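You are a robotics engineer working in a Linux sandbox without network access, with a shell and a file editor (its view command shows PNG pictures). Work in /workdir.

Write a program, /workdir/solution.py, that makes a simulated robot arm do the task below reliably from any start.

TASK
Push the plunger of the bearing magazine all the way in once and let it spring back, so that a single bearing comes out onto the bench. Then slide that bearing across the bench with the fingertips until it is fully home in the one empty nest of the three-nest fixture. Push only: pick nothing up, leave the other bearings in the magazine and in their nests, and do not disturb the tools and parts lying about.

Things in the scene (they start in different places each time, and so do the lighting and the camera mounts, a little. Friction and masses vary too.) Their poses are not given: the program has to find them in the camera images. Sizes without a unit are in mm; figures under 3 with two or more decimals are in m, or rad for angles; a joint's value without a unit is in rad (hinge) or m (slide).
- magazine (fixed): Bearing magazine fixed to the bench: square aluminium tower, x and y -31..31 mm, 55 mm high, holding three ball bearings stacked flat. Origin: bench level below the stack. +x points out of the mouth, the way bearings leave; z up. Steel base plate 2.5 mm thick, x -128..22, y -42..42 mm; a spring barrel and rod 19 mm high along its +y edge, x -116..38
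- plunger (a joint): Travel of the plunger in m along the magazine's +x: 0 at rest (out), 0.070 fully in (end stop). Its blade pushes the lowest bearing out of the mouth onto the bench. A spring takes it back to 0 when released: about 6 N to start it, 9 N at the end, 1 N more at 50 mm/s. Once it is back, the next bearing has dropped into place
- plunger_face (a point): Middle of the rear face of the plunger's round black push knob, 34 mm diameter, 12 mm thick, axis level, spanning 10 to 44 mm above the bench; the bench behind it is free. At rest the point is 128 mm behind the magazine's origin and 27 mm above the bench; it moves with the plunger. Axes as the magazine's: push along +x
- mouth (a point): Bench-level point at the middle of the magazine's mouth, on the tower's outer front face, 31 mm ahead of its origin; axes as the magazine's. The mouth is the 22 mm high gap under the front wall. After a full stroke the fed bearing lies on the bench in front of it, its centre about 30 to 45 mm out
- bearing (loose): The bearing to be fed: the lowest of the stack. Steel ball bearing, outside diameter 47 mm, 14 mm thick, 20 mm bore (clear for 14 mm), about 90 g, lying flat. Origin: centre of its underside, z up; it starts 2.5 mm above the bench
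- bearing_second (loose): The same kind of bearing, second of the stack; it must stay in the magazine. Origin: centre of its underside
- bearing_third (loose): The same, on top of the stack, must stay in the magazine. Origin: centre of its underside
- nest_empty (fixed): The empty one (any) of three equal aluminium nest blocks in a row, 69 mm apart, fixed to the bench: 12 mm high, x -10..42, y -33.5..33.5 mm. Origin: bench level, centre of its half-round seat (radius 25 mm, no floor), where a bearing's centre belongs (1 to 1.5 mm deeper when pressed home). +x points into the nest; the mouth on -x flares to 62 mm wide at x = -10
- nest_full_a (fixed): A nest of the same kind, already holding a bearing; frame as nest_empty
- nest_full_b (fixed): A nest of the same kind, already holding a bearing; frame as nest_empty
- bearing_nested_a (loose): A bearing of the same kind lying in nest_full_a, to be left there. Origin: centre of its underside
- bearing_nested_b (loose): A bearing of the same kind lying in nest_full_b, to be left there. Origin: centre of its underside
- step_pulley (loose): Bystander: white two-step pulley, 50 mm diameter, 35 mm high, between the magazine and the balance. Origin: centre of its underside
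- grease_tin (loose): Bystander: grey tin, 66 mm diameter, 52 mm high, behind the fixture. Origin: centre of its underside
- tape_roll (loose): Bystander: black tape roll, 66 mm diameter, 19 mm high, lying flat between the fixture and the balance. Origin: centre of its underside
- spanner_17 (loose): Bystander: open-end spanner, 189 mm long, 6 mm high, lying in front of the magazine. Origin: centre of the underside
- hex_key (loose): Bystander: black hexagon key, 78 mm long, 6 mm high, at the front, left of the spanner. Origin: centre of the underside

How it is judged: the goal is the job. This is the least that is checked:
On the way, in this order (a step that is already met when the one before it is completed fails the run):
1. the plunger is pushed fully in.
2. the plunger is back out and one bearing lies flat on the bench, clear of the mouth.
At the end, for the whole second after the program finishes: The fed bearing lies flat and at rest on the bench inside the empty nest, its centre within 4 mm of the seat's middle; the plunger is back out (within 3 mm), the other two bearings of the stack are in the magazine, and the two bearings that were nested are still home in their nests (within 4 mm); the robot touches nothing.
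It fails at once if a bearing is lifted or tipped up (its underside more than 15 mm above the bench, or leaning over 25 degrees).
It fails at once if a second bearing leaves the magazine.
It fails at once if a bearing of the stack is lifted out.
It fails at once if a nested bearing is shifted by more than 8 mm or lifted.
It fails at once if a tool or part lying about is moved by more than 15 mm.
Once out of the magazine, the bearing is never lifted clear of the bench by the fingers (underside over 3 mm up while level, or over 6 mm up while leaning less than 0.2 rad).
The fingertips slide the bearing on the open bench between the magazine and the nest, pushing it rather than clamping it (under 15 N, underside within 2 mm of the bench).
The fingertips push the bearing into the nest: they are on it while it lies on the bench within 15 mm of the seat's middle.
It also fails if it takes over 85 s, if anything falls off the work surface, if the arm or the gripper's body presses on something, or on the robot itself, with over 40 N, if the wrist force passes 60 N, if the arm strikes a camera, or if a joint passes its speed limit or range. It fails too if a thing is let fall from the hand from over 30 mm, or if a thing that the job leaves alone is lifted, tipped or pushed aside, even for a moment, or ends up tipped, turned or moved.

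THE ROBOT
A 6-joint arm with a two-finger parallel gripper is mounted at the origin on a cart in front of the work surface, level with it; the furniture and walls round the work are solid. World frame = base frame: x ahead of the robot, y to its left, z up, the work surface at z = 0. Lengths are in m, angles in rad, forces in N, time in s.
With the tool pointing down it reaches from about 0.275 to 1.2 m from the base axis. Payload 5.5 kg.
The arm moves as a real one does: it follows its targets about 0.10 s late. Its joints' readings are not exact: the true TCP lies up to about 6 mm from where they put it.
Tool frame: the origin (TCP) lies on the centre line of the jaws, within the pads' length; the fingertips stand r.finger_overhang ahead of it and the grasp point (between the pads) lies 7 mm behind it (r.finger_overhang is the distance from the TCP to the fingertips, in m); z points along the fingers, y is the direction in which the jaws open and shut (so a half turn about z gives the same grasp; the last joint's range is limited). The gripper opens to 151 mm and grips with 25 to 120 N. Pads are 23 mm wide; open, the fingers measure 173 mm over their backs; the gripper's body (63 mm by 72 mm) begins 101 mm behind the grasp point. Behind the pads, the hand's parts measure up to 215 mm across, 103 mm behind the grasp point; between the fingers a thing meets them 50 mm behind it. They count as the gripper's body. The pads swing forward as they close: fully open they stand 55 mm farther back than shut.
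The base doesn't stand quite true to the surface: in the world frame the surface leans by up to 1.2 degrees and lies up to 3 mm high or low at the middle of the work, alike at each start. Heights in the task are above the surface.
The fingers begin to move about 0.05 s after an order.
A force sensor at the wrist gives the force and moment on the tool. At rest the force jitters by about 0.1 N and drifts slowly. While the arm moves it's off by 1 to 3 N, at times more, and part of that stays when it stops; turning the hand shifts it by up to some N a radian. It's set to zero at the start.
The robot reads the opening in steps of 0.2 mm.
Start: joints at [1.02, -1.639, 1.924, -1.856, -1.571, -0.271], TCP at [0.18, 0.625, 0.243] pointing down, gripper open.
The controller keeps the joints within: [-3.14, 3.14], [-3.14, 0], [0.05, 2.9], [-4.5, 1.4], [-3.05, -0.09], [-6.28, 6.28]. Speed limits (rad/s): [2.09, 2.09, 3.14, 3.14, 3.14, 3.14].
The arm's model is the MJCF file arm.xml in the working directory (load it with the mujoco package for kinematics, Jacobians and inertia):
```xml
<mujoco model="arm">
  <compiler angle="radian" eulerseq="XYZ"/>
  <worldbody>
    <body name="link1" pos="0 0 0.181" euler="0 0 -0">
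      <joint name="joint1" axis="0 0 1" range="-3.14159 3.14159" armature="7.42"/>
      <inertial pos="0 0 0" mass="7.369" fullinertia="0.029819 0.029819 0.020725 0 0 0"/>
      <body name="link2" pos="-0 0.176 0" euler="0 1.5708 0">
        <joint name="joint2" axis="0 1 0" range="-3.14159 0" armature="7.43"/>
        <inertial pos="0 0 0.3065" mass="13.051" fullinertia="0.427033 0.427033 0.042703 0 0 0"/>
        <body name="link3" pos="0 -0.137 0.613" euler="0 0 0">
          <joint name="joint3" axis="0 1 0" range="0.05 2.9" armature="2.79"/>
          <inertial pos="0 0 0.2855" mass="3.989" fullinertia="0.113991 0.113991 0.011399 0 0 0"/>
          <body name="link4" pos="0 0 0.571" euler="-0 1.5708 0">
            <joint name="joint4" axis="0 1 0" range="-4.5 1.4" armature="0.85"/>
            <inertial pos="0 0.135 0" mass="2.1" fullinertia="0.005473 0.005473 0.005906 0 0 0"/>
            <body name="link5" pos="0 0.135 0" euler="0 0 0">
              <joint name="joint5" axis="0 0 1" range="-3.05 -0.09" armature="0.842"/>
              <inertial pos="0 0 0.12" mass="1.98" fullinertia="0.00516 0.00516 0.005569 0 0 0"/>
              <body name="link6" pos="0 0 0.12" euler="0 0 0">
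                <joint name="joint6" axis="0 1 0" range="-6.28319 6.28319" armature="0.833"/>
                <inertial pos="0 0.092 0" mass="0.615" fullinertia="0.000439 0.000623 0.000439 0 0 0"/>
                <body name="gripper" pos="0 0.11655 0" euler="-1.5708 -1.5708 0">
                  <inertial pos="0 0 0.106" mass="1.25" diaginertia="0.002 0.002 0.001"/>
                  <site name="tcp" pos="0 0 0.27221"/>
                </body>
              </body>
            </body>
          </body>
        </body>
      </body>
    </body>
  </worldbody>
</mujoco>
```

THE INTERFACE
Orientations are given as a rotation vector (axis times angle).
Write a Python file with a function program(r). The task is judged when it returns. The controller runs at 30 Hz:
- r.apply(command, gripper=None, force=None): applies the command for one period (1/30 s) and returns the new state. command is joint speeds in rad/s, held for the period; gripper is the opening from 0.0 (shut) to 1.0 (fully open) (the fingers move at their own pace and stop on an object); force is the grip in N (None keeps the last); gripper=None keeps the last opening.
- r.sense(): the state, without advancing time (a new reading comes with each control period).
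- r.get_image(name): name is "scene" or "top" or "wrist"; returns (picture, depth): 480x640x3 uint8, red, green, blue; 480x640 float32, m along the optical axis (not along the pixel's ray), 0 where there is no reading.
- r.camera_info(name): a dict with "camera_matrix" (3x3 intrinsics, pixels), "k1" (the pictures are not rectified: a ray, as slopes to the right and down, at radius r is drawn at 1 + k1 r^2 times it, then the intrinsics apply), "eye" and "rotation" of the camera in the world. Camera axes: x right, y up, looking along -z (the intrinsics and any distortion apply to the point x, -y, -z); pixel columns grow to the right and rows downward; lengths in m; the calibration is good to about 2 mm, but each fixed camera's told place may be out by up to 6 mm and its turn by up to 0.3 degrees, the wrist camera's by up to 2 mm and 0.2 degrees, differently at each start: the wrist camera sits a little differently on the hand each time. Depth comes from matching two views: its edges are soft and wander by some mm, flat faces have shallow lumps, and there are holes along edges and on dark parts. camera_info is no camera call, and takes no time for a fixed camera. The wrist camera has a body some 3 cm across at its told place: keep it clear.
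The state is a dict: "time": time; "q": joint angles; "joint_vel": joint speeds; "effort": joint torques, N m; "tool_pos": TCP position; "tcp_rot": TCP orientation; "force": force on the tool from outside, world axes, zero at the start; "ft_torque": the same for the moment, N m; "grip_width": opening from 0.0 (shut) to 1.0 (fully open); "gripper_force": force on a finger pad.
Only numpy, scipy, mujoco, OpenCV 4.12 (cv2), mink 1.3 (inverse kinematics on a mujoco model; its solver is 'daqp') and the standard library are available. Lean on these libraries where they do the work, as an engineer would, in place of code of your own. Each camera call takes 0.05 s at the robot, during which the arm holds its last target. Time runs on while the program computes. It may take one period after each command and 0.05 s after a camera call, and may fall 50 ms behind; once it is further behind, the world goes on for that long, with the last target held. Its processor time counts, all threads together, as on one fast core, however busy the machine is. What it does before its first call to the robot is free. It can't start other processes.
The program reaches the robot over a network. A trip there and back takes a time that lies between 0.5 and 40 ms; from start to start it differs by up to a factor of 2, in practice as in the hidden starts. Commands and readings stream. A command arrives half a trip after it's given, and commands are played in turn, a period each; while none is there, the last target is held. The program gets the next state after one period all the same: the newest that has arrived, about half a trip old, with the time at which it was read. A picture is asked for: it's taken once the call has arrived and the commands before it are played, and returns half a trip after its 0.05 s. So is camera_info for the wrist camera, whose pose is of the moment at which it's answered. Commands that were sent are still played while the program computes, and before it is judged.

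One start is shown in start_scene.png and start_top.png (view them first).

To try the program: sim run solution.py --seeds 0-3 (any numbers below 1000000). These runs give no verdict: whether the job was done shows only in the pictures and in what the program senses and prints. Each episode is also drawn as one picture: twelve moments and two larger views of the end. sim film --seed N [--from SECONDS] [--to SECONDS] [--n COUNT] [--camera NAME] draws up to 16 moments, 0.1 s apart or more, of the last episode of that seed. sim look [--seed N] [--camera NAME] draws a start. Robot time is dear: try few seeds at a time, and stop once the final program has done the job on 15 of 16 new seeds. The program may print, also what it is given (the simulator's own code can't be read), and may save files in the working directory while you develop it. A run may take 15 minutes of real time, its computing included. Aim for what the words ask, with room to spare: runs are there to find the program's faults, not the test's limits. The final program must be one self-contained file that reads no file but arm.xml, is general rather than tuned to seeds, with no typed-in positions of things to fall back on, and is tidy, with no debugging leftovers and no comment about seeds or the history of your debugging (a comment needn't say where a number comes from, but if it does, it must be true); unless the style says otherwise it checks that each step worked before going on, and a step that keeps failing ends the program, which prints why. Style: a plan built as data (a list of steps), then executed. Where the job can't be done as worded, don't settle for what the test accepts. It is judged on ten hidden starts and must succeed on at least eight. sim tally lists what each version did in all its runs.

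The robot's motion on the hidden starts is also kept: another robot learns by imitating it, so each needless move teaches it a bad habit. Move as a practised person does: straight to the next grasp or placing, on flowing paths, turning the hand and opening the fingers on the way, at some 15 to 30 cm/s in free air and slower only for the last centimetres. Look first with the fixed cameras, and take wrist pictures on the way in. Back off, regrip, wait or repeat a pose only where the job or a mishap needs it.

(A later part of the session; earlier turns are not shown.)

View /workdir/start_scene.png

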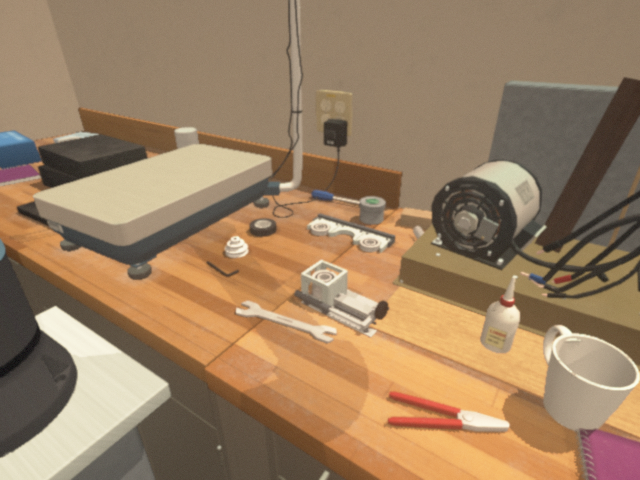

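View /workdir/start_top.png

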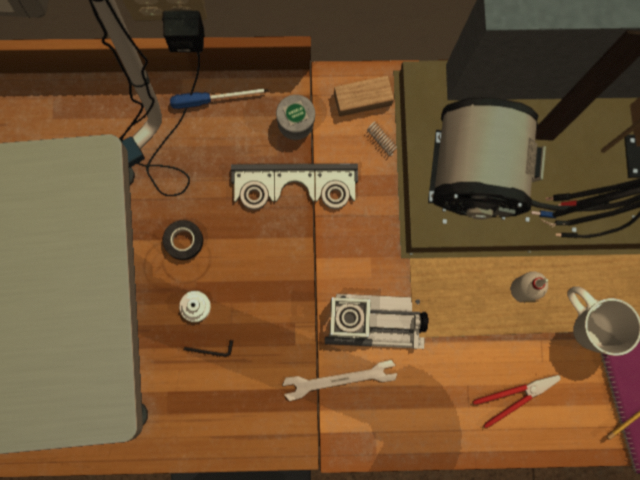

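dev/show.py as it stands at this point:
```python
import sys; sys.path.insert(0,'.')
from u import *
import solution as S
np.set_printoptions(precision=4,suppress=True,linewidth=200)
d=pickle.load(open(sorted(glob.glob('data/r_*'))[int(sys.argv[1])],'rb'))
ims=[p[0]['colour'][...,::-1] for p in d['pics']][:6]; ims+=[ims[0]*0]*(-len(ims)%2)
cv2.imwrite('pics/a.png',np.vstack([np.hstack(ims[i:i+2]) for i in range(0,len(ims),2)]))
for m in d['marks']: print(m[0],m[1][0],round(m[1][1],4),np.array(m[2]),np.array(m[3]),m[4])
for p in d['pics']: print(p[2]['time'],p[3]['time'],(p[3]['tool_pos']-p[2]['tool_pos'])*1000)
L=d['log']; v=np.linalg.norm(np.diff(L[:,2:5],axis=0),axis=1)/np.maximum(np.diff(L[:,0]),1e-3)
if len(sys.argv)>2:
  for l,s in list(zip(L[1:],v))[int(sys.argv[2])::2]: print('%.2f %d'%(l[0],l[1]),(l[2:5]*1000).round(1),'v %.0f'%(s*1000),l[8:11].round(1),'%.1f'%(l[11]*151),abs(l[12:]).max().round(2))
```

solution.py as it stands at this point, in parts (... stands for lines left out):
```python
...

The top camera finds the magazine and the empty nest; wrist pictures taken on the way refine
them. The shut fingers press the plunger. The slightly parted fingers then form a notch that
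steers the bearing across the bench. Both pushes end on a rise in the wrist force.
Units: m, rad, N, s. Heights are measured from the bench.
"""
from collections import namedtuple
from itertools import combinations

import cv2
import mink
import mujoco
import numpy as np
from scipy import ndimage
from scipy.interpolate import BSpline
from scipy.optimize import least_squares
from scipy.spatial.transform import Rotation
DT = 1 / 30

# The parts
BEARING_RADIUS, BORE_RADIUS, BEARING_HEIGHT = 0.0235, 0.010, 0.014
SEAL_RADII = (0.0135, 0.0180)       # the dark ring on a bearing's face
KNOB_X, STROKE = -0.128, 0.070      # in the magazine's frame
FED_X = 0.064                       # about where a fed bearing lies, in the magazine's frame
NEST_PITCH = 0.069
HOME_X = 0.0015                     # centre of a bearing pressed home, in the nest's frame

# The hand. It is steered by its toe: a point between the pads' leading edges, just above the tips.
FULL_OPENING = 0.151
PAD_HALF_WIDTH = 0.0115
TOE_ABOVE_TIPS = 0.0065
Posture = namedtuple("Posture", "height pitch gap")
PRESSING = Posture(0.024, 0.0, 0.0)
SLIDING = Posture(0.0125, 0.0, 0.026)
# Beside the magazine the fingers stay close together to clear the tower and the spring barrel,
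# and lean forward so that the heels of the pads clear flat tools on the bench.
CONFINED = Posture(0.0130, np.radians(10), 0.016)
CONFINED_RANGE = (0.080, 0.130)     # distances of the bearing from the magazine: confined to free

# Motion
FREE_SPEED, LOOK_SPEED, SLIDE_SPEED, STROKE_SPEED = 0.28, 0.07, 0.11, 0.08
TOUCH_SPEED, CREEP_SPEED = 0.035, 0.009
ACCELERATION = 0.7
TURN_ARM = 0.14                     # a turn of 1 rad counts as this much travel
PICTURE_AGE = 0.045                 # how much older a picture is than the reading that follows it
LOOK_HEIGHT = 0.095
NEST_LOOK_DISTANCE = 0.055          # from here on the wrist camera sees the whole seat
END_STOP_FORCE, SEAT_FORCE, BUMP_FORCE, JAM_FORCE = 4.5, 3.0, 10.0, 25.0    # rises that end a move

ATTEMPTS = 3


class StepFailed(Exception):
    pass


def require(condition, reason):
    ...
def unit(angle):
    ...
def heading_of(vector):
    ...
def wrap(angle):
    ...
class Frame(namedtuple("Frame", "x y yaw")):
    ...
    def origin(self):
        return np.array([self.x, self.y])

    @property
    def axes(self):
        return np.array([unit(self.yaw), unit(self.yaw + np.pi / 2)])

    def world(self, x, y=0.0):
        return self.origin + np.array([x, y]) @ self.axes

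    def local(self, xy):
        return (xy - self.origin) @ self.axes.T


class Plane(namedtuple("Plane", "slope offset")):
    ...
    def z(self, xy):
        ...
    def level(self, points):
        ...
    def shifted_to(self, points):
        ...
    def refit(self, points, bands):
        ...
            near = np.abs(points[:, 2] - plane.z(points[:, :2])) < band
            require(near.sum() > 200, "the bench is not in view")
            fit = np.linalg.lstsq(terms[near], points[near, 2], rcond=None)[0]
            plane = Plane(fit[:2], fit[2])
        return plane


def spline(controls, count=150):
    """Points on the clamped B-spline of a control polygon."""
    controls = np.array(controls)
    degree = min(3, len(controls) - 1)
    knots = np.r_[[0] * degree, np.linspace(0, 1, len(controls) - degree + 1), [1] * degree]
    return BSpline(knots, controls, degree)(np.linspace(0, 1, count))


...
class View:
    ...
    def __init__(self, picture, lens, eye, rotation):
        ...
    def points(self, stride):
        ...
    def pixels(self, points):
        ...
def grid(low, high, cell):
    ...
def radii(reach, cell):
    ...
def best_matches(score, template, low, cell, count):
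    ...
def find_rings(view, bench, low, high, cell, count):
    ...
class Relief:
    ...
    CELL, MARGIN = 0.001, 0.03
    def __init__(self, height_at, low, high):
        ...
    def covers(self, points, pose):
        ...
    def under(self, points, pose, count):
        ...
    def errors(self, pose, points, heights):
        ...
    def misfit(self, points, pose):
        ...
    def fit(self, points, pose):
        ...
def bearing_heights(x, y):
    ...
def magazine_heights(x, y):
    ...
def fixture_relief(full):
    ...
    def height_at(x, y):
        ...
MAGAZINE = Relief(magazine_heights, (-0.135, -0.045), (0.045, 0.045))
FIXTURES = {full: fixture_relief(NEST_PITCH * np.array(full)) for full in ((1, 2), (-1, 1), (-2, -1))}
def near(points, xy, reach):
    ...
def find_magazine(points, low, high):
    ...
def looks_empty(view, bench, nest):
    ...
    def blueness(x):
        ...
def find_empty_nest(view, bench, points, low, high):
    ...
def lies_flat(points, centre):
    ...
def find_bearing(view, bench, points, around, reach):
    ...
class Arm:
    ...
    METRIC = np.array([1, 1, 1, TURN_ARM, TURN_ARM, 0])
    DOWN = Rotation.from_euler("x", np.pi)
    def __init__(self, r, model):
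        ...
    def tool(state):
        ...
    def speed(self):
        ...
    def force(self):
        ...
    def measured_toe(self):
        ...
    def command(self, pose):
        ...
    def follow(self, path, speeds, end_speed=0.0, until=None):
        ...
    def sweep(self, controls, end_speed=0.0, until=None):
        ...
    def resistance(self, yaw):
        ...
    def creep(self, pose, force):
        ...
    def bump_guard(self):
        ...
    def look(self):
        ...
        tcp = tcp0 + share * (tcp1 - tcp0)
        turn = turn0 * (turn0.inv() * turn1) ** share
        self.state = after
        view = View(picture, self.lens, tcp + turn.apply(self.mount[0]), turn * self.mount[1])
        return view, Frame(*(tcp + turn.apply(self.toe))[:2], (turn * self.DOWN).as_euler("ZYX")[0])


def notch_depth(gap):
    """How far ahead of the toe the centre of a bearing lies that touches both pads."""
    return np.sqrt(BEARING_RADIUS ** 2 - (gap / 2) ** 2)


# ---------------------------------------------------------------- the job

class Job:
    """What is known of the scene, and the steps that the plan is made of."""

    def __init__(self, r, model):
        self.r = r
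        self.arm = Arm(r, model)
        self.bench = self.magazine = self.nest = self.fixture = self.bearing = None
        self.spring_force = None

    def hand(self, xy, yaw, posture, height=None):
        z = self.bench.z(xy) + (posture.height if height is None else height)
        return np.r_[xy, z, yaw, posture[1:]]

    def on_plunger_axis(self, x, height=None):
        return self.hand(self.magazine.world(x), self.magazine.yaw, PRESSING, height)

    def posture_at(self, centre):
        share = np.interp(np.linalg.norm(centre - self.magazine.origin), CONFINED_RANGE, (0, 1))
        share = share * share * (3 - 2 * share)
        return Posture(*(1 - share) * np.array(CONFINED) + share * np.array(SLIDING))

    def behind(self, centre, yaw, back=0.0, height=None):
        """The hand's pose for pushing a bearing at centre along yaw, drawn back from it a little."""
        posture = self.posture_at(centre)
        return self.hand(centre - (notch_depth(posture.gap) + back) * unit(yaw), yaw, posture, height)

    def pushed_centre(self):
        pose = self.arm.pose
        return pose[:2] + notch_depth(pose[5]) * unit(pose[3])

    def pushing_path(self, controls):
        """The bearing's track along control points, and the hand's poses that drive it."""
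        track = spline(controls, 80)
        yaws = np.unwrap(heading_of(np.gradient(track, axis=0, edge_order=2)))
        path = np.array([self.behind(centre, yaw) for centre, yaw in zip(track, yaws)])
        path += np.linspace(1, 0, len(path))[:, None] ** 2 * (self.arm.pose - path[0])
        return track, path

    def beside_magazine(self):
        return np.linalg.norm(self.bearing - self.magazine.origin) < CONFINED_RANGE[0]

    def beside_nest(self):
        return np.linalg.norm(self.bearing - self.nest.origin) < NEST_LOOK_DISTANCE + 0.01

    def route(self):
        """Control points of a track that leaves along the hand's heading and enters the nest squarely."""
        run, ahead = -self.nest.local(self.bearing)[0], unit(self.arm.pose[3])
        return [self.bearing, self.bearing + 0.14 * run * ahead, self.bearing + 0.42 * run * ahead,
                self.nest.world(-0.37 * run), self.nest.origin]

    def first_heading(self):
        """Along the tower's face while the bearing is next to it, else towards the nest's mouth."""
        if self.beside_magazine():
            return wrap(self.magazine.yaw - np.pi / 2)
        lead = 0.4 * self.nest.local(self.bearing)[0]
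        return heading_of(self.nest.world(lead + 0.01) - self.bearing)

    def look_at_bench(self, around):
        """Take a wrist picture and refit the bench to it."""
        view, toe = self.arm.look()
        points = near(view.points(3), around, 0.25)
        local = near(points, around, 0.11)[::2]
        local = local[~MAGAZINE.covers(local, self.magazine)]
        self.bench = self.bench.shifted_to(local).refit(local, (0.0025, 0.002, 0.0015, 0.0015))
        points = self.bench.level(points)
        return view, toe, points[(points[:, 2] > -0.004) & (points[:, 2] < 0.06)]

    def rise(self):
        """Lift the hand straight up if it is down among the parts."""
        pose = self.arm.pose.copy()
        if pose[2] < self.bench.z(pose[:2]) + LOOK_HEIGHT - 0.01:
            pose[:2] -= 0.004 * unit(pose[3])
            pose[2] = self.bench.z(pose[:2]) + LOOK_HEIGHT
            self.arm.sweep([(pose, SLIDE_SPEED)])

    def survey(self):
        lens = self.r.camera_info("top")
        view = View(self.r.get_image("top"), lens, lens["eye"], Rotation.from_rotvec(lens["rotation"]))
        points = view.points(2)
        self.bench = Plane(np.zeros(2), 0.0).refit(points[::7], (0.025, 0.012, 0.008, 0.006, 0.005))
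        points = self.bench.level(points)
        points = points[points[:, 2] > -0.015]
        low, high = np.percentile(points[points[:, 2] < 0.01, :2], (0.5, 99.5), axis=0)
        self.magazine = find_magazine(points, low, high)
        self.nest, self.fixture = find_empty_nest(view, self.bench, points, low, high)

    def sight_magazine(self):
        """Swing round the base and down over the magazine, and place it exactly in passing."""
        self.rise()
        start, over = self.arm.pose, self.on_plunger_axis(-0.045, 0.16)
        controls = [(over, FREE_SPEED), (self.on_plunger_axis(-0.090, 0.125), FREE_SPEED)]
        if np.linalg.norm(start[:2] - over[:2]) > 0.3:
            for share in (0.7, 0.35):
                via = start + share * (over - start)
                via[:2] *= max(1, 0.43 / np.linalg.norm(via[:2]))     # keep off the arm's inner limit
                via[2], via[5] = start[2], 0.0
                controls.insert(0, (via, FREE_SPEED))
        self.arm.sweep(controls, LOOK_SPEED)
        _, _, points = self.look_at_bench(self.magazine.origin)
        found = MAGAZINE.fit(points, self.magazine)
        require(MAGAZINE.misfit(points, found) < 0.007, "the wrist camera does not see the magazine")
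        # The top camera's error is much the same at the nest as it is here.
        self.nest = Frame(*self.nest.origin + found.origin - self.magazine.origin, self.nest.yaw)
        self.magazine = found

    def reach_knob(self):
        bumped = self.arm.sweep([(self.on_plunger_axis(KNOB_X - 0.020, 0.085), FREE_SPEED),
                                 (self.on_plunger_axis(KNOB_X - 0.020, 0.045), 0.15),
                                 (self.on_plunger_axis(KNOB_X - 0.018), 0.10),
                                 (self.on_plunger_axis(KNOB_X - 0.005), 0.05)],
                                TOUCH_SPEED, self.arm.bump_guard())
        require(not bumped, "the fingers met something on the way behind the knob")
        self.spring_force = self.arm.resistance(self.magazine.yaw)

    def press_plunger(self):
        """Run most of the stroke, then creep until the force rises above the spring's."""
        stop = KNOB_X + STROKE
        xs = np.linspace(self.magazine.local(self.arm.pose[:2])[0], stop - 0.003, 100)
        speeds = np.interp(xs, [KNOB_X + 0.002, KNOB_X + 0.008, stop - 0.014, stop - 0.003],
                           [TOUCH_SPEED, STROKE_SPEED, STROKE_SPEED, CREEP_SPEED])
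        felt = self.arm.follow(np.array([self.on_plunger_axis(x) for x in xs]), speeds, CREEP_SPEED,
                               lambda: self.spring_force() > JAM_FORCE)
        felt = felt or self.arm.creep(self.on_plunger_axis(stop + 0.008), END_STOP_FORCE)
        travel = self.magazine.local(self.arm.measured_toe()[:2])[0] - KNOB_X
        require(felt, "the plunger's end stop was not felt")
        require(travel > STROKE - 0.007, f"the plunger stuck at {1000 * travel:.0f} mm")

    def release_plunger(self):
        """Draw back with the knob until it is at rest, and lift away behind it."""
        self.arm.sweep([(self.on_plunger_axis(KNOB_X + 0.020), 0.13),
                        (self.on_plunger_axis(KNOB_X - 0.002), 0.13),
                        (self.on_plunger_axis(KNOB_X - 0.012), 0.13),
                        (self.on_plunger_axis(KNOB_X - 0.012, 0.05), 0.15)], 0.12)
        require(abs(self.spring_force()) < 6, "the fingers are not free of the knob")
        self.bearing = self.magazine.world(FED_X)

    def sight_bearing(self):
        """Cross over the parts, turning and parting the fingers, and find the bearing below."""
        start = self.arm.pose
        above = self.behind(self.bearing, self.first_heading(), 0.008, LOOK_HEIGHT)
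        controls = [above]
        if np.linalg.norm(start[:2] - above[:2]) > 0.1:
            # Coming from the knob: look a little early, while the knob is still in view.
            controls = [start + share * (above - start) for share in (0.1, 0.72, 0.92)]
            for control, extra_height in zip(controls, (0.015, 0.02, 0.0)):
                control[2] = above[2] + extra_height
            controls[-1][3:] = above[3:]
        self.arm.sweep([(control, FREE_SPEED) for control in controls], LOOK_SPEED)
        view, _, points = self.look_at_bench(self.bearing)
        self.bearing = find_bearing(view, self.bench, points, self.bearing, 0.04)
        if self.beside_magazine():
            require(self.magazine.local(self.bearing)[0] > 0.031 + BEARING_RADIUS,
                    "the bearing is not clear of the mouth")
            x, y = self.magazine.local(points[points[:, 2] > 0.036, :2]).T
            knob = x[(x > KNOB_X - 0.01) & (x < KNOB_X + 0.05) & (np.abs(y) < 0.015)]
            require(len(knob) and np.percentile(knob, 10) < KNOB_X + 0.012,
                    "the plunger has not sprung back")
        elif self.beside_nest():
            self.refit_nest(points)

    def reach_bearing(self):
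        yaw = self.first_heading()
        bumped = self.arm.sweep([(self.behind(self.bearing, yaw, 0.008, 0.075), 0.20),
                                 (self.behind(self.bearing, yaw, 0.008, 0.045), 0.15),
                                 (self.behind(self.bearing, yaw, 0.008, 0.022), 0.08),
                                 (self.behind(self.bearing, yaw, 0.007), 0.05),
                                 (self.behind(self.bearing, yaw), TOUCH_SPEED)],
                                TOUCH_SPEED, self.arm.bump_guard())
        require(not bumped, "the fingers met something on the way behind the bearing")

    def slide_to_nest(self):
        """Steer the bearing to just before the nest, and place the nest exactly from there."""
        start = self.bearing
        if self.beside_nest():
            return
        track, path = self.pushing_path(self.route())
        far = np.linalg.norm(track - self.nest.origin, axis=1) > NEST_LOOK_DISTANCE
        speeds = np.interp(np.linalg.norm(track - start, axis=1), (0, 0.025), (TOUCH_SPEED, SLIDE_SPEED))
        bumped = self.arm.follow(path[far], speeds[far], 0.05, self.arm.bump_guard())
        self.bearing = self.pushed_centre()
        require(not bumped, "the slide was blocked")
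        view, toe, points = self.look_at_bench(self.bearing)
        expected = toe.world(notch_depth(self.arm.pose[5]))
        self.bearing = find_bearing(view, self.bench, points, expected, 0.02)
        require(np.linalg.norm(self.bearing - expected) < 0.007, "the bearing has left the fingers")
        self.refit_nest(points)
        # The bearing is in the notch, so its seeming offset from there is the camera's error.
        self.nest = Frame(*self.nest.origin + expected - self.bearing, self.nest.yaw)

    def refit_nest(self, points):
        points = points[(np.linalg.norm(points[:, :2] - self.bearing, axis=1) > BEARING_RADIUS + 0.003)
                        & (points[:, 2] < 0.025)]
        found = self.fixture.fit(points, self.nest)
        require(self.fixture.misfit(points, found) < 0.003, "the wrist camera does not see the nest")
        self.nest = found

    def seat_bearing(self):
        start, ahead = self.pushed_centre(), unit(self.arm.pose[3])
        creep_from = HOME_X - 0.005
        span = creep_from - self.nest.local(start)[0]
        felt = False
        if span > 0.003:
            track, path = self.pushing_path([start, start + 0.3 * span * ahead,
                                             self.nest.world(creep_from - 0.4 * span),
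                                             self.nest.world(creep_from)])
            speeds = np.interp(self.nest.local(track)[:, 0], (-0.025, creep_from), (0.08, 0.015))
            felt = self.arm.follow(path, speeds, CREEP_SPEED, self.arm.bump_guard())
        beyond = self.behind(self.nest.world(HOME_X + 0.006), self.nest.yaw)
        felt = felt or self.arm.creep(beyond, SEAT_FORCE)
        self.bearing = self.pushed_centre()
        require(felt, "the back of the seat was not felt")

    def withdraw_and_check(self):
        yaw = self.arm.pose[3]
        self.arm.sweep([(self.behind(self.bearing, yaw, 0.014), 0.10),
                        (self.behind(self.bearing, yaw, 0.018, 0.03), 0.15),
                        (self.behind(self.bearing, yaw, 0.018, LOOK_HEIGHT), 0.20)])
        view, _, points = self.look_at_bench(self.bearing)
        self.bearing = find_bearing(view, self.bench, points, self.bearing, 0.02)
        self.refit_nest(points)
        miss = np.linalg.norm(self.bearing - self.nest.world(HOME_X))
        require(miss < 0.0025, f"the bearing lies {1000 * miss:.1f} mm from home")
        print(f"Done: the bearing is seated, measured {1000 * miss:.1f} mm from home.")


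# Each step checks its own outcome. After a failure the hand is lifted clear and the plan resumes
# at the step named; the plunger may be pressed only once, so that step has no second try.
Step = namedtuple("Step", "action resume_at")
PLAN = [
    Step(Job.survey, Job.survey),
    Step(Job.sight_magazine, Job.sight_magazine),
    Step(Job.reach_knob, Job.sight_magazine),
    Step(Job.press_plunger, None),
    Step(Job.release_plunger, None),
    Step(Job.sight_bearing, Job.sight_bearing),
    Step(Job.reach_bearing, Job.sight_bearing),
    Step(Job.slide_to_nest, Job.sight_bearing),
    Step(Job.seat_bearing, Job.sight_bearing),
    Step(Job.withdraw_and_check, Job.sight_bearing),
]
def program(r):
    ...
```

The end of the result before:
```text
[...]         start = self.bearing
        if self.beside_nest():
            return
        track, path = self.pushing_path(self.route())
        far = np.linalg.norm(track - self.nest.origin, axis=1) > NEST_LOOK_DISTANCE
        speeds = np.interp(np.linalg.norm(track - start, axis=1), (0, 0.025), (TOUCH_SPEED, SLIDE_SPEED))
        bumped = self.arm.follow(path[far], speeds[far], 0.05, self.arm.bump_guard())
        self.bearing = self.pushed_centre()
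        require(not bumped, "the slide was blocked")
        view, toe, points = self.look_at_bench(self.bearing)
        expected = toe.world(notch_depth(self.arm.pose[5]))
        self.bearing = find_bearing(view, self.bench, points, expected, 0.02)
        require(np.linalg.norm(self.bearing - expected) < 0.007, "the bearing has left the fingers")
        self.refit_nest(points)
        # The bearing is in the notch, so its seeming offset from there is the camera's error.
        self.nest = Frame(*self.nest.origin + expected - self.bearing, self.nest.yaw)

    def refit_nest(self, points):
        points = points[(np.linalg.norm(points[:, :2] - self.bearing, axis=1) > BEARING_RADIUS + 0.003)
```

```bash
cd /workdir; python - <<'E'
s=open('solution.py').read()
def rep(a,b):
    global s
    assert s.count(a)==1,a
    s=s.replace(a,b)
rep('''        require(abs(self.spring_force()) < 6, "the fingers are not free of the knob")
        self.bearing = self.magazine.world(FED_X)
''','''        self.bearing = self.magazine.world(FED_X)
        require(abs(self.spring_force()) < BUMP_FORCE, "the fingers are not free of the knob")
''')
rep("Step(Job.release_plunger, None)","Step(Job.release_plunger, Job.sight_bearing)")
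rep("Control points of a track that leaves along the hand's heading and enters the nest squarely.","Control points of a track that starts along the hand's heading and ends square to the nest.")
rep('''"""Cross over the parts, turning and parting the fingers, and find the bearing below."""''','''"""Cross over, turning and parting the fingers; find the bearing and see the plunger back out."""''')
rep('''"""Lift the hand straight up if it is down among the parts."""''','''"""Ease back and lift the hand if it is down among the parts."""''')
open('solution.py','w').write(s)
E
sim run solution.py --seeds 100-107
```

```text
seed 100: ran (17.52 s, 0.12 s of it while the program computed)
  peaks (forces smoothed over 0.04 s; joint_speed as a share of its limit): {'wrist_N': 24.54, 'joint_speed': 0.61}
  printed:
    slide_to_nest failed: the slide was blocked.
    reach_bearing failed: the fingers met something on the way behind the bearing.
    reach_bearing failed: the fingers met something on the way behind the bearing.
    reach_bearing failed: the fingers met something on the way behind the bearing.
    Giving up.
seed 101: ran (16.12 s, 0.17 s of it while the program computed)
  peaks (forces smoothed over 0.04 s; joint_speed as a share of its limit): {'wrist_N': 21.02, 'joint_speed': 0.59}
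  printed:
    Done: the bearing is seated, measured 0.7 mm from home.
seed 102: ran (15.87 s, 0.14 s of it while the program computed)
  peaks (forces smoothed over 0.04 s; joint_speed as a share of its limit): {'wrist_N': 23.77, 'joint_speed': 0.61}
  printed:
    Done: the bearing is seated, measured 0.6 mm from home.
seed 103: ran (16.29 s, 0.17 s of it while the program computed)
  peaks (forces smoothed over 0.04 s; joint_speed as a share of its limit): {'wrist_N': 20.55, 'joint_speed': 0.59}
  printed:
    Done: the bearing is seated, measured 0.8 mm from home.
seed 104: ran (16.69 s, 0.13 s of it while the program computed)
  peaks (forces smoothed over 0.04 s; joint_speed as a share of its limit): {'wrist_N': 21.34, 'joint_speed': 0.61}
  printed:
    Done: the bearing is seated, measured 1.0 mm from home.
seed 105: ran (15.83 s, 0.14 s of it while the program computed)
  peaks (forces smoothed over 0.04 s; joint_speed as a share of its limit): {'wrist_N': 19.62, 'joint_speed': 0.6}
  printed:
    Done: the bearing is seated, measured 1.9 mm from home.
seed 106: ran (15.68 s, 0.1 s of it while the program computed)
  peaks (forces smoothed over 0.04 s; joint_speed as a share of its limit): {'wrist_N': 19.55, 'joint_speed': 0.59}
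  printed:
    Done: the bearing is seated, measured 1.2 mm from home.
seed 107: ran (15.77 s, 0.18 s of it while the program computed)
  peaks (forces smoothed over 0.04 s; joint_speed as a share of its limit): {'wrist_N': 25.7, 'joint_speed': 0.59}
  printed:
    Done: the bearing is seated, measured 0.8 mm from home.
seed 100 drawn, picture: /workdir/pics/film_31_100.png
seed 101 drawn, picture: /workdir/pics/film_31_101.png
seed 102 drawn, picture: /workdir/pics/film_31_102.png
seed 103 drawn, picture: /workdir/pics/film_31_103.png
seed 104 drawn, picture: /workdir/pics/film_31_104.png
seed 105 drawn, picture: /workdir/pics/film_31_105.png
seed 106 drawn, picture: /workdir/pics/film_31_106.png
seed 107 drawn, picture: /workdir/pics/film_31_107.png
8 run
```

```bash
cd /workdir; cat solution.py dev/tail.py > dev/run.py; sim run dev/run.py --seeds 100; python dev/show.py -1 255 | cut -c1-100 | head -110
```

View /workdir/pics/a.png

```text
seed 100: stopped at 13.02 s: the force at the wrist passed 60 N (13.02 s, 0.19 s of it while the program computed)
  peaks (forces smoothed over 0.04 s; joint_speed as a share of its limit): {'wrist_N': 65.72, 'joint_speed': 0.61}
  printed:
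    press_plunger      t=6.9 Fmax 17.6 travel 70.3 F [ -0.4 -14.7  -9.6]
    release_plunger    t=7.8 Fmax 20.3 
    sight_bearing      t=9.2 Fmax 4.0 b_mag [65.3 -2.1] b_nest [-175.  -66.] dyaw -17
    slide_to_nest      t=11.1 Fmax 10.5 notch err [62.3 19.9] nest shift [0. 0. 0.]
    slide_to_nest failed: the slide was blocked.
    sight_bearing      t=12.6 Fmax 2.5 b_mag [ 74.7 -50.6] b_nest [-126.  -72.] dyaw -17
seed 100 drawn, picture: /workdir/pics/film_32_100.png
1 run
survey [ 0.0059 -0.02  ] -0.0087 [ 0.4564 -0.2233  1.3777] [ 0.6367 -0.0742  0.1107] None
sight_magazine [ 0.0009 -0.0152] -0.006 [ 0.4509 -0.2171  1.3857] [ 0.6313 -0.068   0.1107] None
reach_knob [ 0.0009 -0.0152] -0.006 [ 0.4509 -0.2171  1.3857] [ 0.6313 -0.068   0.1107] None
press_plunger [ 0.0009 -0.0152] -0.006 [ 0.4509 -0.2171  1.3857] [ 0.6313 -0.068   0.1107] None
release_plunger [ 0.0009 -0.0152] -0.006 [ 0.4509 -0.2171  1.3857] [ 0.6313 -0.068   0.1107] [ 0.462
sight_bearing [ 0.0018 -0.0165] -0.0059 [ 0.4509 -0.2171  1.3857] [ 0.6313 -0.068   0.1107] [ 0.465 
reach_bearing [ 0.0018 -0.0165] -0.0059 [ 0.4509 -0.2171  1.3857] [ 0.6313 -0.068   0.1107] [ 0.465 
slide_to_nest [ 0.0018 -0.0165] -0.0059 [ 0.4509 -0.2171  1.3857] [ 0.6313 -0.068   0.1107] [ 0.5163
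sight_bearing [ 0.0015 -0.0161] -0.0052 [ 0.4509 -0.2171  1.3857] [ 0.6313 -0.068   0.1107] [ 0.5144
reach_bearing [ 0.0015 -0.0161] -0.0052 [ 0.4509 -0.2171  1.3857] [ 0.6313 -0.068   0.1107] [ 0.5144
4.1417 4.1917 [-0.6598 -4.4222 -3.0124]
9.125 9.175 [ 0.1297  3.3334 -1.2556]
12.5083 12.5583 [ 0.5419 -1.2926  0.012 ]
8.86 5 [ 420.6 -207.1  109.4] v 194 [-1.1  0.1 -0.7] 12.7 1.8
8.93 5 [ 420.9 -194.9  107.2] v 182 [-1.   1.8  2.7] 13.8 1.47
8.99 5 [ 421.3 -184.2  104.9] v 157 [1.1 1.4 0.2] 14.6 1.14
9.06 5 [ 421.6 -175.7  102.4] v 126 [-1.8  0.4  0.1] 15.2 0.83
9.12 5 [ 421.9 -169.2  100.3] v 94 [-2.5  0.8 -1.4] 15.8 0.52
9.24 6 [ 422.2 -163.3   98. ] v 41 [-0.8 -0.3  1. ] 16.1 0.48
9.31 6 [ 422.8 -159.7   95.4] v 79 [ 0.8 -1.9 -0.6] 16.3 0.28
9.38 6 [ 423.7 -154.9   89.1] v 132 [-0.3  0.5  1. ] 16.3 0.43
9.44 6 [ 424.6 -150.5   79.7] v 164 [0.2 0.  2.8] 16.1 0.44
9.51 6 [ 425.  -147.6   68.5] v 175 [-0.9  1.7 -0.1] 16.0 0.39
9.57 6 [ 425.  -146.3   57.4] v 165 [ 1.4  0.1 -1. ] 16.0 0.34
9.64 6 [ 425.  -145.9   47.4] v 145 [-0.3  0.8 -0.6] 16.0 0.29
9.71 6 [ 425.  -145.8   38.8] v 124 [ 0.1 -0.7 -0.4] 16.0 0.24
9.78 6 [ 425.2 -145.8   31.7] v 102 [-0.5  1.  -1.6] 16.0 0.2
9.84 6 [ 425.4 -145.8   25.8] v 84 [-1.3 -0.9 -0.2] 16.0 0.15
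9.91 6 [ 426.4 -146.    21.2] v 65 [-1.1  0.7 -0.7] 16.0 0.12
9.97 6 [ 428.3 -146.3   18.4] v 48 [-1.5  0.8 -0.3] 16.0 0.08
10.04 7 [ 430.8 -146.8   17.2] v 41 [-0.9 -0.   0. ] 16.0 0.07
10.11 7 [ 433.4 -147.4   16.9] v 41 [-0.9 -0.6  0.1] 16.0 0.08
10.18 7 [ 436.2 -148.    16.8] v 44 [-1.   0.6  0.1] 16.0 0.1
10.24 7 [ 439.3 -148.8   16.8] v 50 [-1.2  0.8 -0.3] 16.0 0.16
10.31 7 [ 442.9 -149.8   16.9] v 57 [-2.   0.4 -0.8] 16.0 0.26
10.38 7 [ 446.7 -151.1   16.9] v 62 [-1.5 -0.7  0.5] 16.0 0.37
10.44 7 [ 450.7 -152.5   16.9] v 64 [-0.4  0.1  1.4] 16.0 0.48
10.51 7 [ 454.8 -154.    17. ] v 65 [-0.1 -1.8  0.8] 16.0 0.56
10.57 7 [ 458.7 -155.6   17. ] v 63 [-1.  -1.   0.4] 16.0 0.59
10.64 7 [ 462.4 -157.2   17.1] v 58 [-1.   1.4 -0.3] 16.0 0.61
10.71 7 [ 465.8 -158.6   17.1] v 54 [-1.5  0.1 -0.3] 16.0 0.63
10.78 7 [ 468.9 -159.9   17.1] v 50 [-0.8 -0.5  1.2] 16.0 0.65
10.84 7 [ 471.8 -161.1   17.1] v 47 [-0.5  0.1  1.7] 16.0 0.67
10.91 7 [ 474.6 -162.2   17. ] v 44 [-1.8  1.9  1.7] 16.1 0.69
10.97 7 [ 477.3 -163.    16.9] v 41 [-1.2  5.2  1.7] 16.3 0.71
11.04 7 [ 479.9 -163.6   16.7] v 40 [-1.   6.6  1.1] 16.5 0.72
11.11 7 [ 482.5 -164.2   16.5] v 40 [-1.6 10.3  1.4] 16.9 0.74
11.18 7 [ 484.7 -164.6   16.5] v 26 [-1.   8.6 -2.2] 17.1 0.08
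11.24 7 [ 485.3 -164.7   17.8] v 28 [ 0.5  9.  -2.9] 17.3 0.2
11.31 7 [ 485.4 -165.3   21.8] v 74 [-0.2  0.8 -1.6] 17.3 0.26
11.38 7 [ 485.5 -165.9   28.2] v 102 [ 0.3 -0.4 -0.3] 17.3 0.26
11.44 7 [ 485.4 -166.2   35.4] v 109 [-0.1  0.2  0.5] 17.3 0.26
11.51 7 [ 485.2 -166.4   42.8] v 111 [0.1 1.5 0.1] 17.3 0.26
11.57 7 [ 484.9 -166.6   50.1] v 111 [ 0.7  0.7 -0.5] 17.3 0.26
11.64 7 [ 484.6 -166.7   57.5] v 110 [-2.4  1.  -0.1] 17.3 0.25
11.71 7 [ 484.2 -166.9   64.9] v 111 [-0.5  0.7 -1.1] 17.3 0.25
11.78 7 [ 483.9 -167.    72.2] v 111 [-0.1  0.3 -0.4] 17.3 0.25
11.84 7 [ 483.6 -167.1   79.6] v 110 [-1.5  0.1 -0.2] 17.3 0.25
11.91 7 [ 483.3 -167.3   86.9] v 109 [-0.5  0.6  0.3] 17.3 0.18
11.97 7 [ 483.1 -167.5   93.2] v 88 [-0.2  0.9  1.2] 17.3 0.07
12.04 5 [ 483.1 -167.6   97.1] v 49 [-0.1  0.4  0.9] 17.3 0.08
12.11 5 [ 483.  -167.8   98.6] v 16 [-0.2  0.   0.7] 17.3 0.4
12.18 5 [ 483.1 -168.4   98.9] v 12 [-1.   0.6  1.1] 17.3 0.73
12.24 5 [ 483.5 -169.8   99. ] v 25 [-0.9  0.2  0.7] 17.3 1.06
12.31 5 [ 484.3 -172.    99. ] v 38 [-0.6 -0.   0.4] 17.3 1.4
12.38 5 [ 485.4 -175.    99. ] v 49 [-0.9  0.2 -0.7] 17.3 1.25
12.44 5 [ 486.5 -177.9   99. ] v 46 [0.  1.9 0. ] 17.3 0.92
12.51 5 [ 487.5 -180.4   99. ] v 37 [-0.3  0.7 -0.6] 17.3 0.59
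12.62 6 [ 488.5 -182.6   99. ] v 16 [0.  1.5 0.2] 17.3 0.37
12.69 6 [ 488.9 -183.6   98. ] v 26 [-0.   0.5  1. ] 17.3 0.19
12.76 6 [ 488.9 -184.    94.4] v 66 [ 0.1 -1.1  1.1] 17.3 0.28
12.82 6 [ 488.3 -183.8   87.7] v 111 [-1.6 -0.2  0.5] 17.1 0.33
12.89 6 [ 487.6 -183.2   78.2] v 150 [-0.3 -0.5 -0.8] 17.1 0.38
12.96 6 [ 487.  -182.7   67.2] v 168 [ 0.5 -2.1 -0.4] 17.1 0.37
```

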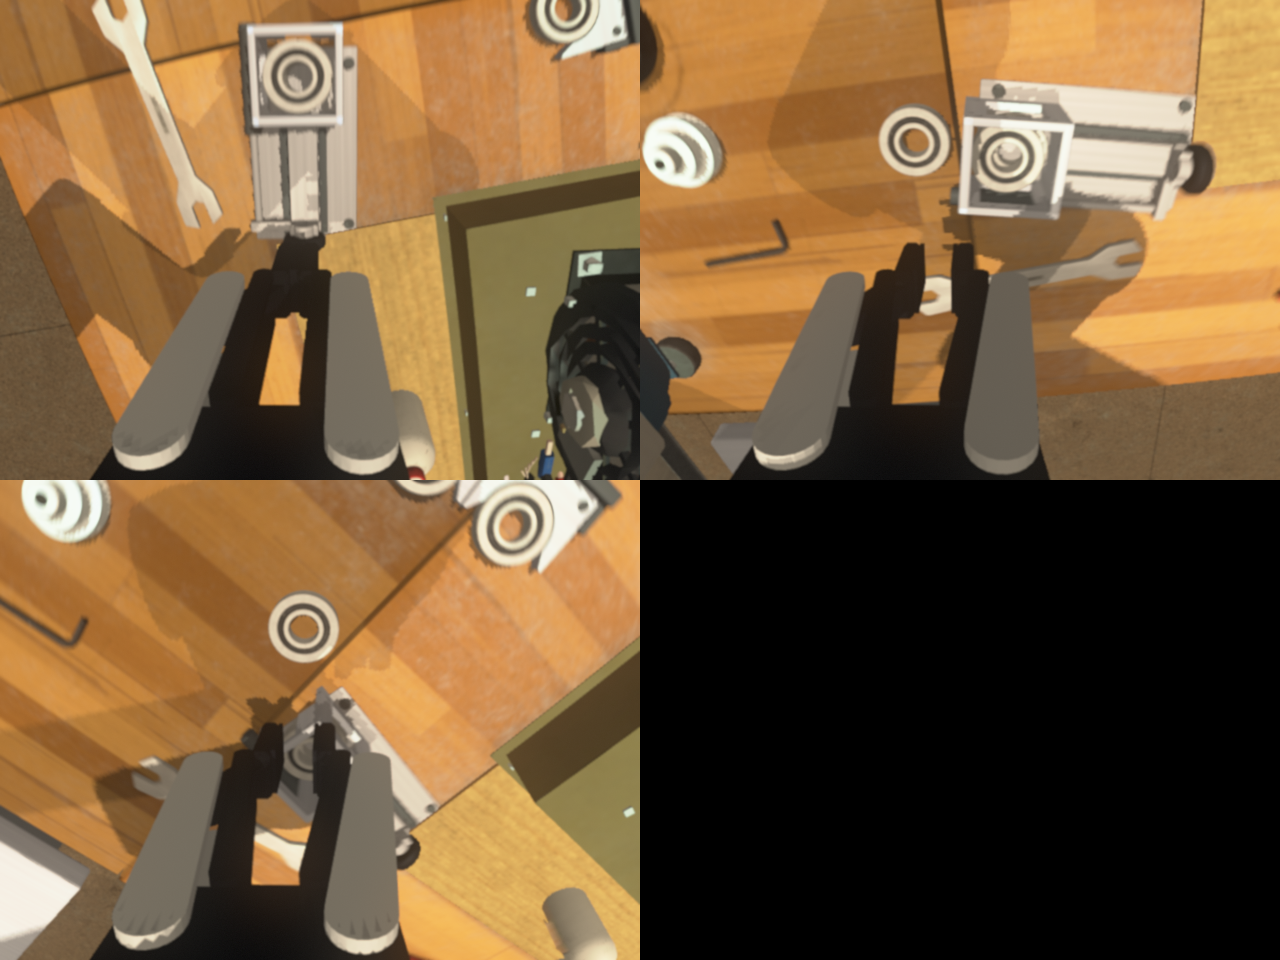

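```bash
cd /workdir; cp solution.py dev/v1.py; python - <<'E'
s=open('solution.py').read()
def rep(a,b):
    global s
    assert s.count(a)==1,a
    s=s.replace(a,b)
def cut(a,b,new):
    global s
    i=s.index(a); j=s.index(b,i); s=s[:i]+new+s[j:]
rep("from itertools import combinations","from itertools import combinations, product")
rep('''HOME_X = 0.0015                     # centre of a bearing pressed home, in the nest's frame
''','''HOME_X = 0.0015                     # centre of a bearing pressed home, in the nest's frame
CREEP_X = HOME_X - 0.005            # from here the bearing is pushed in by feel
# Obstacles to the slide, as (low corner, high corner) in the frame of the magazine or the nest
TOWER = ((-0.031, -0.031), (0.031, 0.031))
BARREL = ((-0.116, 0.031), (0.038, 0.044))
BASE_PLATE = ((-0.128, -0.042), (0.022, 0.042))
NEST_SIDES = (((-0.010, 0.031), (0.054, 0.172)), ((-0.024, 0.050), (0.024, 0.162)))     # mirrored in y
''')
rep('''TOE_ABOVE_TIPS = 0.0065
''','''TOE_ABOVE_TIPS = 0.0065
PAD_THICKNESS = 0.0105
KNUCKLE_THICKNESS, KNUCKLE_HEIGHT = 0.017, 0.042    # the fingers at the level of the tower's top
''')
rep('''ATTEMPTS = 3''','''STAND_OFF = 0.008                   # the fingers come down this far behind the bearing
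CLEARANCE = 0.005                   # wanted between the hand or the bearing and the obstacles

ATTEMPTS = 3''')
rep('''        return self.origin + np.array([x, y]) @ self.axes
''','''        return self.origin + np.stack([x, y], axis=-1) @ self.axes
''')
rep('''def spline(controls''','''def ease(share):
    share = np.clip(share, 0, 1)
    return share * share * (3 - 2 * share)


def box_distance(xy, box):
    x, y = (np.maximum(np.maximum(low - xy[..., axis], xy[..., axis] - high), 0)
            for axis, (low, high) in enumerate(zip(*box)))
    return np.sqrt(x * x + y * y)


def spline(controls''')
cut("def notch_depth","# ---------------------------------------------------------------- the job",'''# ---------------------------------------------------------------- the route of the slide

def notch_depth(gap):
    """How far ahead of the toe the centre of a bearing lies that touches both pads."""
    return np.sqrt(BEARING_RADIUS ** 2 - (gap / 2) ** 2)


def posture_at(centre, magazine):
    """The hand's posture for pushing a bearing that lies at centre."""
    distance = np.linalg.norm(centre - magazine.origin, axis=-1)
    share = ease((distance - CONFINED_RANGE[0]) / (CONFINED_RANGE[1] - CONFINED_RANGE[0]))
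    return Posture(*(a + share * (b - a) for a, b in zip(CONFINED, SLIDING)))


def track_headings(track):
    return np.unwrap(heading_of(np.gradient(track, axis=-2, edge_order=2)))


def track_clearances(tracks, yaws, magazine, nest):
    """For each track, how close the bearing and the fingers behind it come to an obstacle."""
    posture = posture_at(tracks, magazine)
    behind = notch_depth(posture.gap)
    behind[:, 0] += STAND_OFF

    def outline(frame, thickness, lean):
        """Points along the outer faces of both fingers."""
        along = np.tile(np.linspace(0, -2 * PAD_HALF_WIDTH, 3), 2) + (lean - behind)[..., None]
        across = np.repeat([-1, 1], 3) * (posture.gap / 2 + thickness)[..., None]
        ahead = unit(yaws - frame.yaw)[..., None, :]
        left = ahead[..., ::-1] * (-1, 1)
        return frame.local(tracks)[..., None, :] + along[..., None] * ahead + across[..., None] * left

    def mirrored(xy):
        return np.stack([xy[..., 0], np.abs(xy[..., 1])], axis=-1)

    knuckles = outline(magazine, KNUCKLE_THICKNESS, KNUCKLE_HEIGHT * np.sin(posture.pitch))
    pads = mirrored(outline(nest, PAD_THICKNESS, 0))
    hand = [box_distance(knuckles, TOWER), box_distance(outline(magazine, PAD_THICKNESS, 0), BARREL),
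            *(box_distance(pads, box) for box in NEST_SIDES)]
    bearing = [*(box_distance(magazine.local(tracks), box) for box in (TOWER, BASE_PLATE)),
               *(box_distance(mirrored(nest.local(tracks)), box) for box in NEST_SIDES)]
    return np.minimum(np.min([gaps.min(axis=(1, 2)) for gaps in hand], axis=0),
                      np.min(bearing, axis=(0, 2)) - BEARING_RADIUS)


def plan_track(start, magazine, nest):
    """The most gently curved track into the nest that keeps clear of the obstacles."""
    end = nest.world(CREEP_X)
    span = np.linalg.norm(end - start)
    along_tower, direct = wrap(magazine.yaw - np.pi / 2), heading_of(end - start)
    headings = np.linspace(along_tower, direct, 4)
    if np.linalg.norm(start - magazine.origin) > CONFINED_RANGE[1]:
        headings = direct + wrap(direct - nest.yaw) * np.linspace(0, 0.6, 4)
    controls = np.array([[start, start + bend * lead * span * ahead, start + lead * span * ahead,
                          end - entry * span * nest.axes[0], end]
                         for ahead, lead, bend, entry in product(
                             unit(headings), (0.3, 0.4, 0.5, 0.6), (0.3, 0.45, 0.6), (0.2, 0.28, 0.36))])
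    tracks = spline(np.eye(5), 40) @ controls
    yaws = track_headings(tracks)
    clearances = track_clearances(tracks, yaws, magazine, nest)
    # The wider the notch, the tighter the curve that it can steer.
    curvature = np.abs(np.diff(yaws)) / np.linalg.norm(np.diff(tracks, axis=1), axis=-1)
    strain = np.max(curvature * BEARING_RADIUS ** 2 / posture_at(tracks[:, 1:], magazine).gap, axis=1)
    best = np.argmin(strain + 3 * np.maximum(1 - clearances / CLEARANCE, 0))
    require(clearances[best] > 0.001, "there is no room to push the bearing to the nest")
    return spline(controls[best], 100)


''')
cut("    def posture_at(self","    def look_at_bench",'''    def behind(self, centre, yaw, back=0.0, height=None):
        """The hand's pose for pushing a bearing at centre along yaw, drawn back from it a little."""
        posture = posture_at(centre, self.magazine)
        return self.hand(centre - (notch_depth(posture.gap) + back) * unit(yaw), yaw, posture, height)

    def pushed_centre(self):
        pose = self.arm.pose
        return pose[:2] + notch_depth(pose[5]) * unit(pose[3])

    def pushing_path(self, track):
        """The hand's poses that drive the bearing along a track, starting from the present one."""
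        path = np.array([self.behind(centre, yaw) for centre, yaw in zip(track, track_headings(track))])
        return path + ease(np.linspace(1, 0, len(path)))[:, None] * (self.arm.pose - path[0])

''')
rep("        self.spring_force = None\n","        self.spring_force = None\n        self.track = None       # what is left of the bearing's route, in the nest's frame\n")
cut("        start = self.arm.pose\n        above","    def refit_nest",'''        start = self.arm.pose
        controls = [self.behind(self.bearing, start[3], STAND_OFF, LOOK_HEIGHT)]
        if np.linalg.norm(start[:2] - self.bearing) > 0.12:
            # Coming from the knob: look a little early, while the knob is still in view.
            above = self.behind(self.bearing, wrap(self.magazine.yaw - np.pi / 2), STAND_OFF, LOOK_HEIGHT)
            controls = [start + share * (above - start) for share in (0.1, 0.72, 0.92)]
            for control, extra_height in zip(controls, (0.015, 0.02, 0.0)):
                control[2] = above[2] + extra_height
            controls[-1][3:] = above[3:]
        self.arm.sweep([(control, FREE_SPEED) for control in controls], LOOK_SPEED)
        view, _, points = self.look_at_bench(self.bearing)
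        self.bearing = find_bearing(view, self.bench, points, self.bearing, 0.04)
        if np.linalg.norm(self.bearing - self.magazine.world(FED_X)) < 0.02:
            require(self.magazine.local(self.bearing)[0] > TOWER[1][0] + BEARING_RADIUS,
                    "the bearing is not clear of the mouth")
            x, y = self.magazine.local(points[points[:, 2] > 0.036, :2]).T
            knob = x[(x > KNOB_X - 0.01) & (x < KNOB_X + 0.05) & (np.abs(y) < 0.015)]
            require(len(knob) and np.percentile(knob, 10) < KNOB_X + 0.012,
                    "the plunger has not sprung back")
        elif np.linalg.norm(self.bearing - self.nest.origin) < NEST_LOOK_DISTANCE + 0.015:
            self.refit_nest(points)

    def reach_bearing(self):
        """Choose the route, and come down behind the bearing at its start."""
        self.track, yaw = np.zeros((0, 2)), self.nest.yaw
        if self.nest.local(self.bearing)[0] < CREEP_X - 0.01:
            track = plan_track(self.bearing, self.magazine, self.nest)
            self.track, yaw = self.nest.local(track), track_headings(track)[0]
        bumped = self.arm.sweep([(self.behind(self.bearing, yaw, STAND_OFF, 0.075), 0.20),
                                 (self.behind(self.bearing, yaw, STAND_OFF, 0.045), 0.15),
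                                 (self.behind(self.bearing, yaw, STAND_OFF, 0.022), 0.08),
                                 (self.behind(self.bearing, yaw, STAND_OFF), 0.05),
                                 (self.behind(self.bearing, yaw), TOUCH_SPEED)],
                                TOUCH_SPEED, self.arm.bump_guard())
        require(not bumped, "the fingers met something on the way behind the bearing")

    def slide_to_nest(self):
        """Steer the bearing to just before the nest, and place the nest exactly from there."""
        distances = np.linalg.norm(self.track, axis=1)
        if not np.any(distances > NEST_LOOK_DISTANCE + 0.015):
            return
        count = np.sum(distances > NEST_LOOK_DISTANCE)
        track = self.nest.world(*self.track[:count].T)
        self.track = self.track[count - 1:]
        speeds = np.interp(np.linalg.norm(track - track[0], axis=1), (0, 0.025), (TOUCH_SPEED, SLIDE_SPEED))
        bumped = self.arm.follow(self.pushing_path(track), speeds, LOOK_SPEED, self.arm.bump_guard())
        self.bearing = self.pushed_centre()
        require(not bumped, "the slide was blocked")
        view, toe, points = self.look_at_bench(self.bearing)
        expected = toe.world(notch_depth(self.arm.pose[5]))
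        self.bearing = find_bearing(view, self.bench, points, expected, 0.02)
        require(np.linalg.norm(self.bearing - expected) < 0.007, "the bearing has left the fingers")
        self.refit_nest(points)
        # The bearing is in the notch, so its seeming offset from there is the camera's error.
        self.nest = Frame(*self.nest.origin + expected - self.bearing, self.nest.yaw)

''')
cut("    def seat_bearing","        self.bearing = self.pushed_centre()\n        require(felt",'''    def seat_bearing(self):
        """Finish the route, bent to the nest's corrected place, and push on until the seat resists."""
        felt = False
        if len(self.track):
            track = self.nest.world(*self.track.T)
            track += ease(np.linspace(1, 0, len(track)))[:, None] * (self.pushed_centre() - track[0])
            speeds = np.interp(self.track[:, 0], (-0.025, CREEP_X), (SLIDE_SPEED, 0.015))
            felt = self.arm.follow(self.pushing_path(track), speeds, CREEP_SPEED, self.arm.bump_guard())
        beyond = self.behind(self.nest.world(HOME_X + 0.006), self.nest.yaw)
        felt = felt or self.arm.creep(beyond, SEAT_FORCE)
''')
rep("0.28, 0.07, 0.11, 0.08","0.28, 0.07, 0.13, 0.08")
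rep("    def world(self, x, y=0.0):\n        return self.origin + np.stack([x, y], axis=-1) @ self.axes","    def world(self, x, y=0.0):\n        return self.origin + np.transpose([x, y]) @ self.axes")
open('solution.py','w').write(s)
E
cat > dev/geo.py <<'E'
import sys; sys.path.insert(0,'.')
import numpy as np, solution as S, time
from scipy.spatial.transform import Rotation as Rot
def boxd(P,lo,hi): return np.linalg.norm(np.maximum(np.maximum(lo-P,P-hi),0),axis=-1)
class A: pass
res=[]; U=np.random.default_rng(0).uniform
for k in range(300):
    my,ny=U(-.22,.22,2); dx,dy=S.Frame(U(.615,.66)-U(.41,.455),U(-.15,-.11)-U(-.24,-.18),ny).world(0,.069*(k%3-1))
    j=S.Job.__new__(S.Job); j.arm=A(); j.bench=S.Plane(np.zeros(2),0); j.magazine=S.Frame(0,0,np.pi/2+my); b=j.magazine.world(U(.061,.066),-.003); j.nest=S.Frame(dx,dy,ny)
    t=time.process_time()
    try: tr=S.plan_track(b,j.magazine,j.nest)
    except S.StepFailed: print('none',my,ny,dx,dy); continue
    t=time.process_time()-t; y=S.track_headings(tr); j.arm.pose=j.behind(b,y[0]); pa=j.pushing_path(tr)
    kap=abs(np.diff(y))/np.linalg.norm(np.diff(tr,axis=0),axis=1); cl=[];cb=[];cn=[]
    for p in pa:
        T=Rot.from_euler('ZY',p[3:5]); g=p[5]/2
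        def W(xs,w,zs): return T.apply([[x,s*(w+g),z-.0065] for x in xs for z in zs for s in(-1,1)])+p[:3]
        w=W(np.linspace(-.025,.002,10),.017,(.041,.046,.05)); cl.append(boxd(np.c_[j.magazine.local(w[:,:2]),w[:,2]],[-.031,-.031,0],[.031,.031,.055]).min())
        w=W(np.linspace(-.023,0,8),.0105,(0,.01)); cb.append(boxd(np.c_[j.magazine.local(w[:,:2]),w[:,2]],[-.1,.031,0],[.038,.044,.019]).min())
        N=j.nest.local(w[:,:2]); cn.append(min(np.linalg.norm(N-[0,s*.069],axis=1).min() for s in(-1,1,2,-2))-.0235)
    L=j.magazine.local(tr); bt=min(boxd(L,[-.031,-.031],[.031,.031]).min(),boxd(L,[-.1,-.042],[.022,.042]).min())-.0235
    N=j.nest.local(tr); nb=min(np.linalg.norm(N-[0,s*.069],axis=1).min() for s in(-1,1))-.047
    i=np.sum(np.linalg.norm(N,axis=1)>.055)
    res.append(np.r_[my,ny,dx,dy,np.array([1/kap.max(),min(cl),min(cb),bt,nb,min(cn)])*1000,-(kap*.017**2/(pa[1:,5]/2)).max(),-abs(np.degrees(y[i]-ny)),-t*1e3,np.degrees(y[0]-my)])
res=np.array(res); np.set_printoptions(precision=2,suppress=True,linewidth=200)
for c,n in enumerate('R knuckle barrel b-tower b-neigh pad-neigh strain hdP3 ms'.split(),4): print(n,np.percentile(res[:,c],[3,20,50]),res[res[:,c].argmin()])
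E
OMP_NUM_THREADS=1 python dev/geo.py
```

```text
R [35.01 52.66 99.57] [ -0.19   0.02   0.18   0.18  23.15   4.44   8.74  10.8   11.23  12.9   -0.98 -62.32 -14.08  -0.01]
knuckle [3.12 3.99 4.9 ] [ -0.12   0.02   0.18   0.09  48.85   1.42   4.51   6.54  22.09  27.51  -0.49 -34.13 -14.16  -0.  ]
barrel [4.6  5.22 6.73] [  0.09  -0.12   0.18   0.09 125.96   3.65   4.05   7.18  22.09  27.51  -0.18 -21.41 -14.48   1.42]
b-tower [5.95 6.64 7.99] [  0.17   0.14   0.18  -0.02  44.97   5.08   4.9    5.15  19.77  22.47  -0.49 -44.74 -14.38   0.02]
b-neigh [14.38 22.09 22.09] [ -0.19  -0.07   0.19   0.17  24.44   1.9    5.66   7.71   8.42   9.83  -0.94 -66.22 -13.6   -0.01]
pad-neigh [15.99 27.51 27.51] [ -0.09  -0.12   0.18   0.19  30.78   3.23   8.69  10.8   11.2    9.79  -0.74 -59.15 -15.08  -0.01]
strain [-0.64 -0.42 -0.23] [ -0.19   0.02   0.18   0.18  23.15   4.44   8.74  10.8   11.23  12.9   -0.98 -62.32 -14.08  -0.01]
hdP3 [-56.73 -40.63 -22.  ] [ -0.19  -0.07   0.19   0.17  24.44   1.9    5.66   7.71   8.42   9.83  -0.94 -66.22 -13.6   -0.01]
ms [-16.9  -15.41 -14.35] [ -0.2   -0.17   0.21   0.14  43.65   3.75   9.02  11.35  16.24  17.98  -0.51 -56.72 -19.11  -0.01]
```

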